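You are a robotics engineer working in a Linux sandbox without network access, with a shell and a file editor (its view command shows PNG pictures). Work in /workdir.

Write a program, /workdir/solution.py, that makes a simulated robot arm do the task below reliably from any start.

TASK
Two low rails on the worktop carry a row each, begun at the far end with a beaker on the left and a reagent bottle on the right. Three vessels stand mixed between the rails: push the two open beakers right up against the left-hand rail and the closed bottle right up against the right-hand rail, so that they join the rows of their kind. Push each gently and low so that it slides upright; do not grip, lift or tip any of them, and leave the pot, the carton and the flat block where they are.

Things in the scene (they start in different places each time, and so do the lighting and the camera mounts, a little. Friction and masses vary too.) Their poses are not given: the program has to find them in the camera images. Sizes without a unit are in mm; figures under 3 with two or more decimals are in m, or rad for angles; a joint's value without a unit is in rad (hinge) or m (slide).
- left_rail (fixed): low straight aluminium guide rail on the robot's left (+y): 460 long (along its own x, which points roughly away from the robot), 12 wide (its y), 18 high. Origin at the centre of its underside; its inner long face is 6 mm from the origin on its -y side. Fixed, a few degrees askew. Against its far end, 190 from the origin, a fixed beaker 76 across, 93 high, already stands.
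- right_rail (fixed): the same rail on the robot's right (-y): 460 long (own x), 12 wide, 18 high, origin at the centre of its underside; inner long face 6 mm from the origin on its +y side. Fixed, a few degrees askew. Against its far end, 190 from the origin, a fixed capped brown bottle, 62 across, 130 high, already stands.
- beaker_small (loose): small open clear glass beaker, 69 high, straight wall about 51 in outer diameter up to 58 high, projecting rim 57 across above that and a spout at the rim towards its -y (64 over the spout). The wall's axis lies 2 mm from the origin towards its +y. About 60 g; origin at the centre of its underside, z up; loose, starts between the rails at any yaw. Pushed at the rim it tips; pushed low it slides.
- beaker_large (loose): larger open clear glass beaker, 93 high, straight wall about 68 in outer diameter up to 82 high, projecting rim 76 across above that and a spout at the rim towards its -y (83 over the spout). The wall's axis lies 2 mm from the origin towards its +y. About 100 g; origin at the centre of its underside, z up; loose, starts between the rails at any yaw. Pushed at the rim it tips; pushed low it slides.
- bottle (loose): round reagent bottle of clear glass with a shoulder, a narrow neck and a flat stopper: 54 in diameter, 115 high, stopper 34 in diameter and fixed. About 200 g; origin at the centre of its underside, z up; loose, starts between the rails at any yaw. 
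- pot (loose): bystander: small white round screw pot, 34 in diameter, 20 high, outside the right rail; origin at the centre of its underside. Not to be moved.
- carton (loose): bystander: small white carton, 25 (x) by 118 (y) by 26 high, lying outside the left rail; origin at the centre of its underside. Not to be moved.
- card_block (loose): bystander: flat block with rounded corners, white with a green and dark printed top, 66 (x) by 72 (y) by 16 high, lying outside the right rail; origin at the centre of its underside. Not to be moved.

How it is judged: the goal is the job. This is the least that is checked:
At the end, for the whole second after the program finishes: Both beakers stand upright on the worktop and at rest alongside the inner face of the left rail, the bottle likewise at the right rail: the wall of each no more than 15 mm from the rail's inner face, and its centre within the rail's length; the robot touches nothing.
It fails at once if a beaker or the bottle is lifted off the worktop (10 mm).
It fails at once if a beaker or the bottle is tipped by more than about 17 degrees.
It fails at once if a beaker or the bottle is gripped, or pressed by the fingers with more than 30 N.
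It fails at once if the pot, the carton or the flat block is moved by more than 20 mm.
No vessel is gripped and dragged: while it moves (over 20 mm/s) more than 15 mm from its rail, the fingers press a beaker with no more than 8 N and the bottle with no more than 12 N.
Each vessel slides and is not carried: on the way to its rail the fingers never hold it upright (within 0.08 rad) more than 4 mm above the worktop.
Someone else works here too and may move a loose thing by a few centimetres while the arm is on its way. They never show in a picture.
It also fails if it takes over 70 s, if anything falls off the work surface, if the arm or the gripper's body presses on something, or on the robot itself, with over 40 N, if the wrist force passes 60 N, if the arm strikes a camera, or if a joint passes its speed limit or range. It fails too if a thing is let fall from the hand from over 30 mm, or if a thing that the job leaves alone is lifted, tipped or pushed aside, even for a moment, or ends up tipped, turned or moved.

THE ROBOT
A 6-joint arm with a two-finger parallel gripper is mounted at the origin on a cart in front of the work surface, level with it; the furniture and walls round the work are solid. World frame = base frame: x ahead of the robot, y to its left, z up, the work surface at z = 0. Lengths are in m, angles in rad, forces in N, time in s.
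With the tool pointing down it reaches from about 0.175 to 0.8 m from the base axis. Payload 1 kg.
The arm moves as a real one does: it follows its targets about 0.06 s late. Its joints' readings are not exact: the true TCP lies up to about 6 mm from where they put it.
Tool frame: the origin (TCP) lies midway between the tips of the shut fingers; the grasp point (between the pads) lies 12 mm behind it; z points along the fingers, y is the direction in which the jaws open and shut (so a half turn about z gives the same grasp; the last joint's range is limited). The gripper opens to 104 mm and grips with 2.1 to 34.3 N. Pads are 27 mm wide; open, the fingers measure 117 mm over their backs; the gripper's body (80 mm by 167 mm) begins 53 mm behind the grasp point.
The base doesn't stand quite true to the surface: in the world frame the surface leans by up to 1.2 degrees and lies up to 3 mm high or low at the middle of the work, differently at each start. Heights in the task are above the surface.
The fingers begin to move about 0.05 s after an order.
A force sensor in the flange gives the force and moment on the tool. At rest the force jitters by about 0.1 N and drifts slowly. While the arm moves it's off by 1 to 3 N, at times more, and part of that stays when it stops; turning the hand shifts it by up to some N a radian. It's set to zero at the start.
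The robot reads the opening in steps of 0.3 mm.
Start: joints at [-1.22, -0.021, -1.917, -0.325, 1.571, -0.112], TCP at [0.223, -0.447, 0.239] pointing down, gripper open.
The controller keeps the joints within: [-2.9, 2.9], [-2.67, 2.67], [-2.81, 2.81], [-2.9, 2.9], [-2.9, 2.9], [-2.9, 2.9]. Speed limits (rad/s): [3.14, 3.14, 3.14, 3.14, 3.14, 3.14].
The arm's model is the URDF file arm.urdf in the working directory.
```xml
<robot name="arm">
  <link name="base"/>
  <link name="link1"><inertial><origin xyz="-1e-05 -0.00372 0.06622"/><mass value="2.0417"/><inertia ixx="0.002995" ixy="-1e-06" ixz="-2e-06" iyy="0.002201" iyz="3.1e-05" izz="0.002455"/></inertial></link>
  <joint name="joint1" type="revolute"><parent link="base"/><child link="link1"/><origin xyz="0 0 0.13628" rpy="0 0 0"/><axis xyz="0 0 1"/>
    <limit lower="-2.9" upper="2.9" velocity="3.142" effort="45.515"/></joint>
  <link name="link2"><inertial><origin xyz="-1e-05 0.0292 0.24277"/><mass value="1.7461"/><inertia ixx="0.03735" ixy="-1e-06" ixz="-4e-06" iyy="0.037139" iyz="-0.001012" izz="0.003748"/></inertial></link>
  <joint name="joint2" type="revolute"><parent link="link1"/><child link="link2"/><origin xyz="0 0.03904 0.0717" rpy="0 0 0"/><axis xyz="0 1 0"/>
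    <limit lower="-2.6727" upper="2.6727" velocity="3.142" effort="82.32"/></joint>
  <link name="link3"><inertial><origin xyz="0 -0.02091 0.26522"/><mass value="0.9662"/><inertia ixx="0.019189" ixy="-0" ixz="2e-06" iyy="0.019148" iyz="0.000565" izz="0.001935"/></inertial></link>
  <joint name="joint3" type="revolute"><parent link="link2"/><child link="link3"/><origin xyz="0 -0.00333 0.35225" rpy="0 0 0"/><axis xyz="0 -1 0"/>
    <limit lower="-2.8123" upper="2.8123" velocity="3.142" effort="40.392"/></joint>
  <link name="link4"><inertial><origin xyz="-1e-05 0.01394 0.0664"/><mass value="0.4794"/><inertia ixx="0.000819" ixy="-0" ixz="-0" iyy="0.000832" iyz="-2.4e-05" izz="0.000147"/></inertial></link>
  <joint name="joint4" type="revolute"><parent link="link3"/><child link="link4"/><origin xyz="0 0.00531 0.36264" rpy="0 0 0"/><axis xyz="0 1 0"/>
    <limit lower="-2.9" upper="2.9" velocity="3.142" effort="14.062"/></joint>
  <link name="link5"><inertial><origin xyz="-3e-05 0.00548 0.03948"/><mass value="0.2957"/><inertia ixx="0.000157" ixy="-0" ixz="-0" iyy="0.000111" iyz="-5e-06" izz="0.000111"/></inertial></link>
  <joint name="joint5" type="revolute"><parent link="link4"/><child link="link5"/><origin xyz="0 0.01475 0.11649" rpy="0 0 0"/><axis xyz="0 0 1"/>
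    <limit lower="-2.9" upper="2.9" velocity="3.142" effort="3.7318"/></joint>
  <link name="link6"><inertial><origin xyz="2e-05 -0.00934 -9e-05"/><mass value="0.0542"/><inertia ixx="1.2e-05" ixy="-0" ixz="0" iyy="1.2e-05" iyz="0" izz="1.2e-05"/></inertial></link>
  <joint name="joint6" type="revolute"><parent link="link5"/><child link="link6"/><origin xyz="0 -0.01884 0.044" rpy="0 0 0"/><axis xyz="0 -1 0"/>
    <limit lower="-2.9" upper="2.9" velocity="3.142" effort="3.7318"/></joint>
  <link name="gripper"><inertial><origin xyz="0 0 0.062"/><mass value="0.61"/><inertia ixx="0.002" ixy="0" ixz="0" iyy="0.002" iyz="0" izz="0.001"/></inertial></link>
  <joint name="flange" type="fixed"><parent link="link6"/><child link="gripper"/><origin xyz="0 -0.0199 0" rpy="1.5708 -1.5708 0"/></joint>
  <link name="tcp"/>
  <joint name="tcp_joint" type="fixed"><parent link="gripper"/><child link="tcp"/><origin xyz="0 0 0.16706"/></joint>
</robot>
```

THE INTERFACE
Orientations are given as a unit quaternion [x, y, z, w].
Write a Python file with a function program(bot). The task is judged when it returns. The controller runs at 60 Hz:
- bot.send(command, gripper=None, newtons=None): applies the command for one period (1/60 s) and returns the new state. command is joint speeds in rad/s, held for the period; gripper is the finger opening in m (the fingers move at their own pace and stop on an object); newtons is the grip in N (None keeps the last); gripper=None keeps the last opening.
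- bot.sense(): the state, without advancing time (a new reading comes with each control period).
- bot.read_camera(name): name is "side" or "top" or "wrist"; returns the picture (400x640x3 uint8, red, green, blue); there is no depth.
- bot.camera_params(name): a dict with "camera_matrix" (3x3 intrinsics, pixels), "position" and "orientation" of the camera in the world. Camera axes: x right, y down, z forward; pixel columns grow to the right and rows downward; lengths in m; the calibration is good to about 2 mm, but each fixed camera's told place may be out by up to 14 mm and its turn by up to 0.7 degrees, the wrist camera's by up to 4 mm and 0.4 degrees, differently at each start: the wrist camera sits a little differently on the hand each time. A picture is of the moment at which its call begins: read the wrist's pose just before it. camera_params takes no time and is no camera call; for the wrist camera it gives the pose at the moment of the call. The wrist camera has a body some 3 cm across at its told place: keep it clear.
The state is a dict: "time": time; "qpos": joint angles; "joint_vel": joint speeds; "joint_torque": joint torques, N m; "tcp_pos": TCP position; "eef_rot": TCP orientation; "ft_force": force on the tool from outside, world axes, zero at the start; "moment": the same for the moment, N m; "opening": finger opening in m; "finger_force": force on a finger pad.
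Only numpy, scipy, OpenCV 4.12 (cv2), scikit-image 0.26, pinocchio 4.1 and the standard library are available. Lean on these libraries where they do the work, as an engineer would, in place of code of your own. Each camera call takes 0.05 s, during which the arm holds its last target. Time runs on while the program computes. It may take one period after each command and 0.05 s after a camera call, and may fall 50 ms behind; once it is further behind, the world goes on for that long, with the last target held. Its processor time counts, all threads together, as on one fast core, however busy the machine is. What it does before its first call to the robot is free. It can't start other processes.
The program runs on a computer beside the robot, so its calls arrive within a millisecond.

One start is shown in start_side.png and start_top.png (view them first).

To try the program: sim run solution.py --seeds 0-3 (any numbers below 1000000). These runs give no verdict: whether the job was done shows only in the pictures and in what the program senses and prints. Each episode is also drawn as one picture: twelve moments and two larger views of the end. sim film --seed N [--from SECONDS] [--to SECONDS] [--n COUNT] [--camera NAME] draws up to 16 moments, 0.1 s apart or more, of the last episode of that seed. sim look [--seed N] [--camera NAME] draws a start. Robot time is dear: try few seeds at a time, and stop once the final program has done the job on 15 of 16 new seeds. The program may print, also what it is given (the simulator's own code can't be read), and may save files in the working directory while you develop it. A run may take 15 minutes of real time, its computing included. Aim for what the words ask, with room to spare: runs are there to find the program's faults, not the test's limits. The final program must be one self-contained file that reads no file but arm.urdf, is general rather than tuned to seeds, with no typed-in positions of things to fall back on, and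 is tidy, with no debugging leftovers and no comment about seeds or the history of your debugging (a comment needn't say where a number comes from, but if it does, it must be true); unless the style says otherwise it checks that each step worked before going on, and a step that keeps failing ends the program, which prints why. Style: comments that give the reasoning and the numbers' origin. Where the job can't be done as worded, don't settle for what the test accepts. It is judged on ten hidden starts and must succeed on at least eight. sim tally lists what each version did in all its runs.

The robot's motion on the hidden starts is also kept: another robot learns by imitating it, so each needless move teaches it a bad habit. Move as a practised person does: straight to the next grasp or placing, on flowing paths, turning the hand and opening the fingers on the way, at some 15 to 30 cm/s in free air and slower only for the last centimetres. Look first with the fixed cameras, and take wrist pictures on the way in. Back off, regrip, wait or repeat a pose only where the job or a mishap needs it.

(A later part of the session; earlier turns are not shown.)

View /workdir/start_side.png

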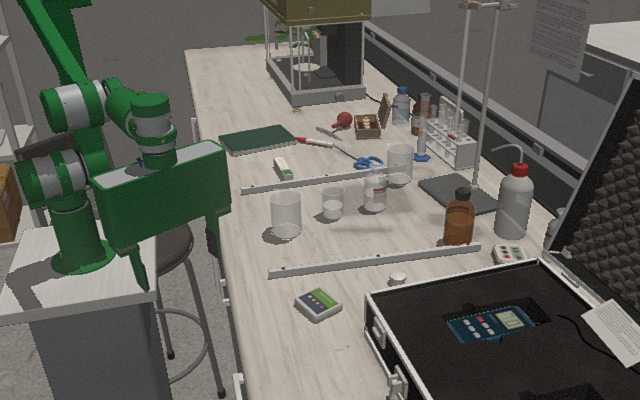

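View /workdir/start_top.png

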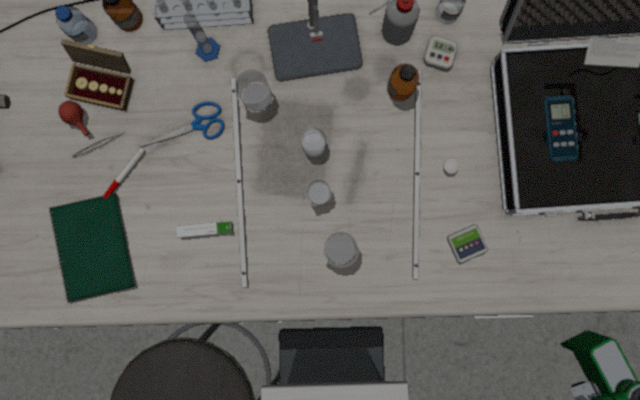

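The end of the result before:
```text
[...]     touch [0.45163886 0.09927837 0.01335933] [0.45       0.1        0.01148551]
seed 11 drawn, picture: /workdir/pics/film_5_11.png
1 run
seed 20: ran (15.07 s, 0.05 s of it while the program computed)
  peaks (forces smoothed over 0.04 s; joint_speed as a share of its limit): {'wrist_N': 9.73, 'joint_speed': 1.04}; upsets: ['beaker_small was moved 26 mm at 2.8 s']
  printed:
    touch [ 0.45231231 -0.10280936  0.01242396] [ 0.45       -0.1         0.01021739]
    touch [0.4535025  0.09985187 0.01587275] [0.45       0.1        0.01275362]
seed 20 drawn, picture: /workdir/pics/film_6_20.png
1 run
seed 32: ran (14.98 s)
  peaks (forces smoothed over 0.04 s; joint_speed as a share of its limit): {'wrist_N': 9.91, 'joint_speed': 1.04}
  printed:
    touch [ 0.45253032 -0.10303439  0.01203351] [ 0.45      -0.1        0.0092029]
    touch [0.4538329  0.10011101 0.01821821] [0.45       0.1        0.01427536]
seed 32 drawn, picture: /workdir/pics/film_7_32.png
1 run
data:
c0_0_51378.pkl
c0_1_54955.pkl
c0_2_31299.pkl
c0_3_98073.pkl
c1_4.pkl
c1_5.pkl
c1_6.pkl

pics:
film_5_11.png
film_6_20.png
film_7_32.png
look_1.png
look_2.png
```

```bash
cd /workdir; cat > v1.py <<'E'
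import pickle,glob,cv2,numpy as np
rows=[]
for f in sorted(glob.glob('data/c1_*')):
    d=pickle.load(open(f,'rb'))
    W=[p['im'] for p in d['pics'] if p['n']=='wrist' and p['tag']!='touch']
    rows.append(W)
cv2.imwrite('w.png',np.vstack([np.hstack([r[i] for r in rows]) for i in (0,1,2,3)])[...,::-1])
cv2.imwrite('w2.png',np.vstack([np.hstack([r[i] for r in rows]) for i in (4,5,6)])[...,::-1])
d=pickle.load(open('data/c1_4.pkl','rb'))
S=[cv2.resize(p['im'][60:330,160:520],None,fx=2.5,fy=2.5,interpolation=cv2.INTER_CUBIC) for p in d['pics'] if p['n']=='side' and p['tag'] in('h170','touch')]
T=[cv2.resize(p['im'][60:330,160:520],None,fx=2.5,fy=2.5,interpolation=cv2.INTER_CUBIC) for p in d['pics'] if p['n']=='top' and p['tag'] in('touch')]
cv2.imwrite('s.png',np.vstack([np.hstack(S[:2]),np.hstack(S[2:]),np.hstack(T)])[...,::-1])
np.set_printoptions(precision=3,suppress=True,linewidth=200)
for s,q in d['log'][::8]: print(round(s['time'],2),s['tcp_pos'],s['ft_force'],s['qpos'],(s['qpos']-q)*1000)
E
python v1.py
```

View /workdir/w.png

View /workdir/w2.png

View /workdir/s.png

```text
0.12 [ 0.224 -0.446  0.238] [ 0.062 -0.054  0.053] [-1.218 -0.021 -1.917 -0.32   1.571 -0.112] [-0.006 -0.017  0.032  0.009 -0.01   0.016]
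0.25 [ 0.224 -0.446  0.238] [ 0.091 -0.011 -0.36 ] [-1.218 -0.022 -1.917 -0.322  1.572 -0.116] [-1.127  2.039  4.29   0.47  -4.644  7.905]
0.38 [ 0.226 -0.443  0.238] [ 0.573 -0.677  0.537] [-1.219 -0.032 -1.929 -0.329  1.589 -0.153] [ -8.073   6.694  12.712   1.182 -14.24   28.267]
0.52 [ 0.235 -0.429  0.235] [-1.54  -0.858 -0.894] [-1.21  -0.055 -1.962 -0.34   1.634 -0.251] [-11.76   11.559  19.492   1.74  -26.465  53.58 ]
0.65 [ 0.252 -0.405  0.23 ] [ 0.644  1.437 -0.837] [-1.192 -0.089 -2.01  -0.348  1.712 -0.42 ] [-15.488  12.83   22.208  -2.778 -37.933  79.099]
0.78 [ 0.276 -0.372  0.224] [ 2.252 -1.861 -0.787] [-1.163 -0.122 -2.059 -0.338  1.816 -0.654] [-20.954   8.361  18.561 -14.039 -44.813 100.326]
0.92 [ 0.304 -0.331  0.215] [ 0.068 -2.033 -0.367] [-1.116 -0.137 -2.092 -0.297  1.929 -0.943] [-28.707  -1.681   9.033 -25.784 -44.112 112.071]
1.05 [ 0.335 -0.286  0.206] [-0.894  0.042  0.349] [-1.047 -0.125 -2.098 -0.228  2.031 -1.259] [-37.017 -16.38   -4.522 -34.25  -35.955 116.077]
1.18 [ 0.366 -0.241  0.195] [ 0.496 -1.06  -2.286] [-0.958 -0.079 -2.073 -0.143  2.106 -1.575] [-42.143 -26.07  -17.556 -35.355 -24.513 109.222]
1.32 [ 0.395 -0.201  0.187] [ 0.131 -1.056 -0.05 ] [-0.861 -0.013 -2.022 -0.062  2.151 -1.86 ] [-41.23  -29.007 -22.934 -31.113 -13.677  92.011]
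1.45 [ 0.419 -0.166  0.18 ] [ 2.376 -2.726 -1.137] [-0.768  0.055 -1.963  0.004  2.169 -2.091] [-31.567 -25.365 -21.823 -23.899  -6.512  67.868]
1.58 [ 0.436 -0.141  0.175] [0.293 0.705 0.482] [-0.699  0.108 -1.912  0.048  2.173 -2.253] [-20.032 -17.971 -15.891 -16.157  -3.074  41.434]
1.72 [ 0.446 -0.127  0.172] [ 0.637 -1.059  0.807] [-0.658  0.141 -1.879  0.073  2.173 -2.345] [-9.738 -9.954 -8.129 -9.657 -1.559 17.475]
1.85 [ 0.45  -0.122  0.171] [ 1.376 -0.248  0.078] [-0.643  0.154 -1.866  0.082  2.172 -2.38 ] [-2.801 -3.921 -2.054 -5.574 -1.698  1.885]
1.98 [ 0.45  -0.122  0.171] [ 1.185 -0.284 -0.191] [-0.642  0.156 -1.864  0.083  2.172 -2.383] [-1.902 -1.677 -0.393 -4.753 -1.796 -1.202]
2.27 [ 0.45  -0.123  0.17 ] [ 1.121 -0.096  0.327] [-0.645  0.157 -1.864  0.083  2.173 -2.383] [-4.583 -0.757  0.587 -3.679 -1.218 -0.796]
2.4 [ 0.452 -0.124  0.166] [ 1.703 -1.223  1.356] [-0.645  0.163 -1.871  0.063  2.174 -2.381] [-7.333 -7.928 14.899 12.745 -0.992 -1.715]
2.53 [ 0.451 -0.12   0.144] [ 0.108 -0.636  2.161] [-0.639  0.191 -1.909 -0.004  2.176 -2.376] [ -7.685 -15.201  20.553  27.843  -1.986  -2.745]
2.67 [ 0.451 -0.116  0.116] [ 0.905 -0.472  0.212] [-0.633  0.232 -1.952 -0.087  2.179 -2.369] [ -6.786 -12.004  12.799  20.462  -2.118  -1.984]
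2.8 [ 0.45  -0.113  0.101] [ 2.22  -0.948 -0.009] [-0.629  0.255 -1.971 -0.13   2.18  -2.366] [-4.729 -1.011  2.653  0.222 -1.336 -0.399]
2.93 [ 0.451 -0.113  0.101] [ 1.168 -0.271  0.553] [-0.628  0.257 -1.972 -0.135  2.181 -2.366] [-3.744  0.398  1.509 -4.853 -0.588 -0.028]
3.22 [ 0.451 -0.112  0.1  ] [ 0.831 -0.472  0.296] [-0.627  0.257 -1.974 -0.137  2.181 -2.366] [-2.787 -2.2    2.245 -1.313 -0.713 -0.237]
3.35 [ 0.452 -0.111  0.091] [ 0.548 -0.146  0.954] [-0.624  0.273 -1.985 -0.168  2.183 -2.363] [ -3.994 -15.706  10.621  18.089  -1.17   -1.759]
3.48 [ 0.451 -0.107  0.066] [1.884 0.362 1.397] [-0.619  0.322 -2.013 -0.247  2.185 -2.357] [ -4.547 -22.993  10.854  28.112  -1.844  -2.413]
3.62 [ 0.45  -0.103  0.04 ] [ 1.776 -0.864  0.391] [-0.613  0.376 -2.037 -0.325  2.188 -2.351] [ -3.41  -13.627   3.813  14.986  -1.75   -1.224]
3.75 [ 0.45  -0.101  0.03 ] [ 1.188  0.373 -0.585] [-0.61   0.398 -2.044 -0.355  2.189 -2.349] [-1.97  -0.535 -0.616 -3.17  -0.862  0.094]
3.88 [ 0.451 -0.101  0.03 ] [1.413 0.109 0.212] [-0.61   0.398 -2.044 -0.357  2.189 -2.349] [-2.003 -0.177 -0.523 -5.263 -0.456  0.157]
4.17 [ 0.451 -0.102  0.029] [ 1.045 -0.161  0.114] [-0.611  0.401 -2.044 -0.36   2.189 -2.349] [-2.029 -2.438  0.177 -2.988 -0.454  0.158]
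4.3 [ 0.451 -0.102  0.028] [ 0.885  0.051 -0.649] [-0.611  0.406 -2.044 -0.366  2.189 -2.349] [-2.038 -2.229  0.983 -2.964 -0.456  0.159]
4.43 [ 0.451 -0.102  0.026] [1.568 0.252 0.067] [-0.611  0.411 -2.044 -0.371  2.189 -2.349] [-2.035 -2.026  1.301 -2.999 -0.443  0.158]
4.57 [ 0.451 -0.102  0.023] [ 1.223 -0.099  0.112] [-0.611  0.416 -2.045 -0.377  2.189 -2.349] [-2.037 -1.894  0.841 -2.986 -0.454  0.159]
4.7 [ 0.451 -0.102  0.021] [ 1.163 -0.264 -0.062] [-0.611  0.421 -2.046 -0.383  2.189 -2.349] [-2.038 -1.852  0.558 -3.004 -0.452  0.158]
4.83 [ 0.451 -0.102  0.019] [1.06  0.198 0.089] [-0.611  0.426 -2.047 -0.389  2.189 -2.349] [-2.036 -1.842  0.406 -3.016 -0.454  0.156]
4.97 [ 0.451 -0.102  0.017] [ 1.464 -0.427  0.197] [-0.611  0.431 -2.048 -0.394  2.189 -2.349] [-2.036 -1.847  0.331 -3.023 -0.453  0.159]
5.1 [ 0.451 -0.102  0.015] [ 0.505 -0.336  0.441] [-0.611  0.437 -2.049 -0.4    2.189 -2.349] [-2.035 -1.852  0.285 -3.028 -0.45   0.155]
5.23 [ 0.451 -0.102  0.013] [ 1.234 -0.007  0.173] [-0.611  0.442 -2.049 -0.406  2.189 -2.349] [-2.036 -1.863  0.258 -3.034 -0.456  0.156]
5.37 [ 0.451 -0.102  0.011] [0.947 0.015 0.404] [-0.611  0.447 -2.05  -0.412  2.189 -2.349] [-2.037 -1.87   0.238 -3.039 -0.452  0.157]
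5.5 [ 0.451 -0.102  0.009] [ 1.036 -0.158  0.575] [-0.611  0.452 -2.05  -0.417  2.19  -2.349] [-2.046 -1.89   0.225 -3.02  -0.241  0.026]
5.63 [ 0.451 -0.102  0.008] [-4.286 -0.399  9.621] [-0.611  0.454 -2.05  -0.42   2.191 -2.348] [-2.105 -1.764  0.413 -3.472  0.892  0.905]
5.92 [ 0.451 -0.102  0.008] [-4.107 -0.377  9.496] [-0.611  0.454 -2.05  -0.42   2.191 -2.348] [-2.079 -1.118  0.318 -4.258  0.896  0.927]
6.05 [ 0.45  -0.101  0.011] [ 0.902 -0.484 -1.29 ] [-0.611  0.447 -2.05  -0.408  2.189 -2.349] [ -1.056  15.583  -3.51  -20.466  -0.397   0.447]
6.18 [ 0.448 -0.101  0.031] [ 0.377  0.013 -1.002] [-0.612  0.396 -2.043 -0.343  2.188 -2.352] [  0.255  33.129 -11.859 -41.901   0.007   1.217]
6.32 [ 0.449 -0.104  0.069] [ 1.444 -0.648 -1.45 ] [-0.616  0.31  -2.014 -0.228  2.186 -2.356] [  0.804  37.02  -19.489 -55.242   0.474   1.663]
6.45 [ 0.45  -0.107  0.114] [ 0.086 -0.657 -0.761] [-0.62   0.226 -1.966 -0.096  2.184 -2.36 ] [  0.712  27.608 -22.471 -51.734   0.714   1.528]
6.58 [ 0.451 -0.11   0.15 ] [0.965 0.61  0.821] [-0.623  0.171 -1.916  0.009  2.183 -2.364] [  0.114  14.036 -15.839 -33.792   0.636   0.906]
6.72 [ 0.451 -0.111  0.167] [ 1.878  0.024 -0.533] [-0.625  0.148 -1.89   0.058  2.182 -2.365] [ -0.628   3.992  -5.051 -12.834   0.157   0.207]
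6.85 [ 0.45  -0.111  0.169] [ 1.195  0.25  -0.521] [-0.626  0.146 -1.886  0.066  2.181 -2.366] [-1.245  1.711 -2.189 -5.406 -0.511  0.018]
6.98 [ 0.45  -0.111  0.169] [ 1.777  0.028 -0.331] [-0.626  0.145 -1.886  0.067  2.181 -2.366] [-1.751  2.134 -0.412 -3.666 -0.879 -2.325]
7.12 [ 0.451 -0.111  0.171] [ 1.294 -0.683 -0.585] [-0.626  0.129 -1.904  0.036  2.188 -2.321] [ -5.349  19.551  28.821  29.343  -8.792 -49.56 ]
7.25 [ 0.451 -0.1    0.175] [ 2.169 -0.307  0.064] [-0.615  0.054 -2.013 -0.119  2.21  -2.098] [ -15.229   42.718   65.139   90.637   -8.143 -133.992]
7.38 [ 0.451 -0.079  0.181] [ 0.202  0.394 -2.352] [-0.568 -0.063 -2.195 -0.433  2.198 -1.697] [ -36.182   39.568   70.131  132.751   27.532 -253.657]
7.52 [ 0.451 -0.051  0.188] [-2.542  1.052 -0.306] [-0.457 -0.148 -2.345 -0.77   2.065 -1.281] [ -58.762   18.317   33.226   87.089   75.358 -408.797]
7.65 [ 0.451 -0.022  0.195] [0.663 3.186 0.8  ] [-0.302 -0.185 -2.391 -0.924  1.852 -0.864] [ -50.891    5.501    0.454   10.029   80.56  -433.318]
7.78 [ 0.45  -0.005  0.199] [1.883 1.225 1.537] [-0.188 -0.195 -2.379 -0.923  1.682 -0.548] [ -23.822   -0.1     -8.517  -15.735   39.651 -356.18 ]
7.92 [0.451 0.001 0.201] [ 0.2    1.053 -0.178] [-0.145 -0.195 -2.365 -0.901  1.623 -0.433] [  -1.408   -0.697   -1.906   -6.931    9.857 -295.079]
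8.05 [ 0.45  -0.     0.201] [0.162 0.639 0.277] [-0.144 -0.195 -2.364 -0.899  1.613 -0.425] [  -0.079   -0.685   -0.798   -4.7      0.174 -287.043]
8.33 [ 0.451 -0.002  0.201] [0.965 0.316 0.085] [-0.148 -0.195 -2.363 -0.899  1.612 -0.425] [  -7.53    -1.336    1.444    0.141    3.421 -297.711]
8.47 [0.452 0.001 0.203] [1.222 0.414 0.565] [-0.122 -0.19  -2.371 -0.935  1.573 -0.351] [ -30.836   -7.696   12.568   23.001   32.835 -360.729]
8.6 [0.452 0.017 0.199] [-0.433 -1.685  0.125] [-0.024 -0.162 -2.392 -1.019  1.433 -0.086] [ -60.992  -21.172    6.557   20.213   78.033 -435.197]
8.73 [0.451 0.043 0.19 ] [-0.202  1.621  0.257] [ 0.139 -0.098 -2.377 -1.02   1.195  0.324] [ -69.845  -29.315  -26.309  -54.204   99.284 -531.956]
8.87 [0.45  0.076 0.181] [1.223 3.51  2.038] [ 0.298 -0.023 -2.272 -0.787  0.974  0.742] [ -42.876  -30.87   -59.903 -135.425   62.307 -690.936]
9.0 [0.451 0.102 0.175] [1.207 2.544 0.398] [ 0.386  0.062 -2.101 -0.432  0.879  1.16 ] [ -17.683  -33.049  -60.472 -119.318   15.48  -734.055]
9.13 [0.451 0.117 0.172] [0.167 1.546 0.12 ] [ 0.419  0.134 -1.969 -0.199  0.871  1.463] [  -4.765  -16.617  -26.249  -51.666    1.597 -648.128]
9.27 [0.451 0.121 0.171] [0.286 2.441 0.108] [ 0.425  0.157 -1.929 -0.133  0.875  1.549] [  -0.68    -1.78    -0.969   -9.299    3.358 -592.669]
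9.4 [0.451 0.12  0.171] [0.31  3.206 0.302] [ 0.424  0.158 -1.928 -0.13   0.874  1.553] [  -2.352   -1.048   -0.04    -5.692    2.578 -588.682]
9.68 [0.452 0.119 0.17 ] [0.351 2.632 0.263] [ 0.422  0.16  -1.928 -0.132  0.872  1.553] [  -3.49    -4.02     6.131    3.776    0.741 -587.538]
9.82 [0.453 0.118 0.157] [0.319 1.87  1.003] [ 0.421  0.179 -1.949 -0.179  0.87   1.548] [   0.953  -14.527   18.147   23.988    0.8   -585.638]
9.95 [0.452 0.116 0.129] [-1.018  2.67   1.656] [ 0.417  0.223 -1.99  -0.266  0.868  1.54 ] [   4.296  -17.871   16.283   28.783    1.472 -585.261]
10.08 [0.451 0.111 0.106] [1.125 3.251 0.516] [ 0.409  0.264 -2.02  -0.338  0.866  1.534] [   0.213   -7.431    6.307   10.984    1.394 -586.977]
10.22 [0.451 0.11  0.101] [0.774 2.326 0.297] [ 0.407  0.275 -2.027 -0.358  0.865  1.532] [  -1.675    0.354    1.416   -4.058    0.126 -588.529]
10.5 [0.451 0.11  0.101] [0.589 2.909 0.436] [ 0.407  0.275 -2.027 -0.359  0.864  1.531] [  -1.861    0.306    0.866   -4.963   -0.352 -588.832]
10.63 [0.452 0.109 0.099] [0.214 2.911 1.367] [ 0.406  0.279 -2.03  -0.37   0.863  1.53 ] [  -0.674   -9.86     5.975    8.043   -0.499 -587.598]
10.77 [0.452 0.108 0.08 ] [-0.132  2.544 -0.015] [ 0.403  0.317 -2.049 -0.43   0.862  1.524] [   2.702  -23.745   10.435   27.441    0.298 -585.791]
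10.9 [0.451 0.104 0.052] [-0.22   4.186 -0.778] [ 0.397  0.382 -2.073 -0.521  0.86   1.516] [   3.639  -22.7      6.001   25.414    0.846 -586.016]
11.03 [0.45  0.099 0.033] [ 0.225  3.665 -0.197] [ 0.389  0.428 -2.085 -0.58   0.859  1.51 ] [  -1.815   -6.1      0.301    4.68     0.403 -588.028]
11.17 [0.451 0.099 0.03 ] [0.221 2.936 0.294] [ 0.388  0.435 -2.086 -0.591  0.858  1.509] [  -2.272   -0.162   -0.514   -5.212   -0.552 -588.903]
11.45 [0.451 0.099 0.03 ] [0.14  2.586 0.427] [ 0.388  0.435 -2.086 -0.591  0.858  1.509] [  -2.266   -1.976   -0.356   -3.512   -0.535 -588.934]
11.58 [0.451 0.099 0.029] [-0.083  2.697  0.13 ] [ 0.388  0.44  -2.086 -0.597  0.858  1.509] [  -2.273   -2.557    0.049   -2.95    -0.57  -588.933]
11.72 [0.451 0.099 0.027] [0.524 2.438 0.802] [ 0.388  0.446 -2.086 -0.602  0.858  1.509] [  -2.269   -2.273    0.434   -2.96    -0.553 -588.935]
11.85 [0.452 0.099 0.025] [-0.121  2.55   0.723] [ 0.388  0.451 -2.086 -0.608  0.858  1.509] [  -2.272   -2.099    0.784   -2.981   -0.555 -588.935]
11.98 [0.452 0.099 0.023] [0.518 3.081 0.571] [ 0.388  0.457 -2.086 -0.614  0.858  1.509] [  -2.273   -2.029    1.065   -3.033   -0.576 -588.931]
12.12 [0.452 0.099 0.021] [0.449 3.099 0.864] [ 0.388  0.462 -2.086 -0.62   0.858  1.509] [  -2.274   -1.997    0.717   -2.996   -0.555 -588.993]
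12.25 [0.451 0.099 0.018] [0.228 2.608 0.513] [ 0.388  0.468 -2.087 -0.625  0.858  1.509] [  -2.272   -1.987    0.415   -3.01    -0.555 -588.992]
12.38 [0.451 0.099 0.016] [0.165 2.667 0.635] [ 0.388  0.473 -2.087 -0.631  0.858  1.509] [  -2.27    -1.993    0.256   -3.022   -0.558 -588.989]
12.52 [0.451 0.099 0.014] [-0.095  2.682  0.335] [ 0.388  0.479 -2.087 -0.637  0.858  1.509] [  -2.272   -2.001    0.173   -3.028   -0.557 -588.992]
12.65 [0.452 0.099 0.013] [-3.281  2.685  5.6  ] [ 0.389  0.483 -2.087 -0.642  0.853  1.504] [  -1.081   -1.574    0.193   -3.96    -4.85  -593.994]
12.78 [0.452 0.099 0.013] [-3.5    2.373  6.685] [ 0.39   0.484 -2.088 -0.643  0.852  1.505] [  -0.611   -1.004   -0.122   -4.917   -6.308 -592.53 ]
13.07 [0.451 0.099 0.014] [-0.532  2.226  2.843] [ 0.39   0.482 -2.088 -0.64   0.853  1.507] [  -1.055    8.453   -0.878  -14.466   -5.335 -591.881]
13.2 [0.449 0.099 0.024] [-0.126  2.111 -0.634] [ 0.389  0.448 -2.087 -0.596  0.861  1.513] [  -4.279   29.211   -6.74   -33.859    1.619 -588.95 ]
13.33 [0.449 0.101 0.056] [ 0.773  3.244 -0.465] [ 0.392  0.367 -2.073 -0.497  0.862  1.517] [  -5.29    39.983  -13.964  -52.109    1.077 -589.71 ]
13.47 [0.45  0.104 0.1  ] [-0.51   3.207 -0.186] [ 0.397  0.27  -2.038 -0.365  0.863  1.523] [  -5.281   35.103  -19.509  -55.493    0.698 -589.812]
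13.6 [0.451 0.107 0.139] [-1.318  2.714  0.768] [ 0.402  0.195 -1.993 -0.244  0.864  1.528] [  -4.63    21.206  -17.332  -42.001    0.574 -589.195]
13.73 [0.451 0.109 0.163] [0.043 3.242 1.112] [ 0.405  0.157 -1.96  -0.173  0.865  1.532] [  -3.708    7.911   -8.033  -20.246    0.774 -588.224]
13.87 [0.451 0.109 0.169] [-0.006  2.897  0.191] [ 0.405  0.149 -1.951 -0.153  0.866  1.532] [  -3.131    1.864   -2.162   -6.328    0.935 -588.091]
14.0 [0.45  0.109 0.169] [ 0.325  2.855 -0.099] [ 0.406  0.148 -1.951 -0.152  0.866  1.532] [  -2.753    1.61    -1.923   -5.194    0.986 -588.091]
```

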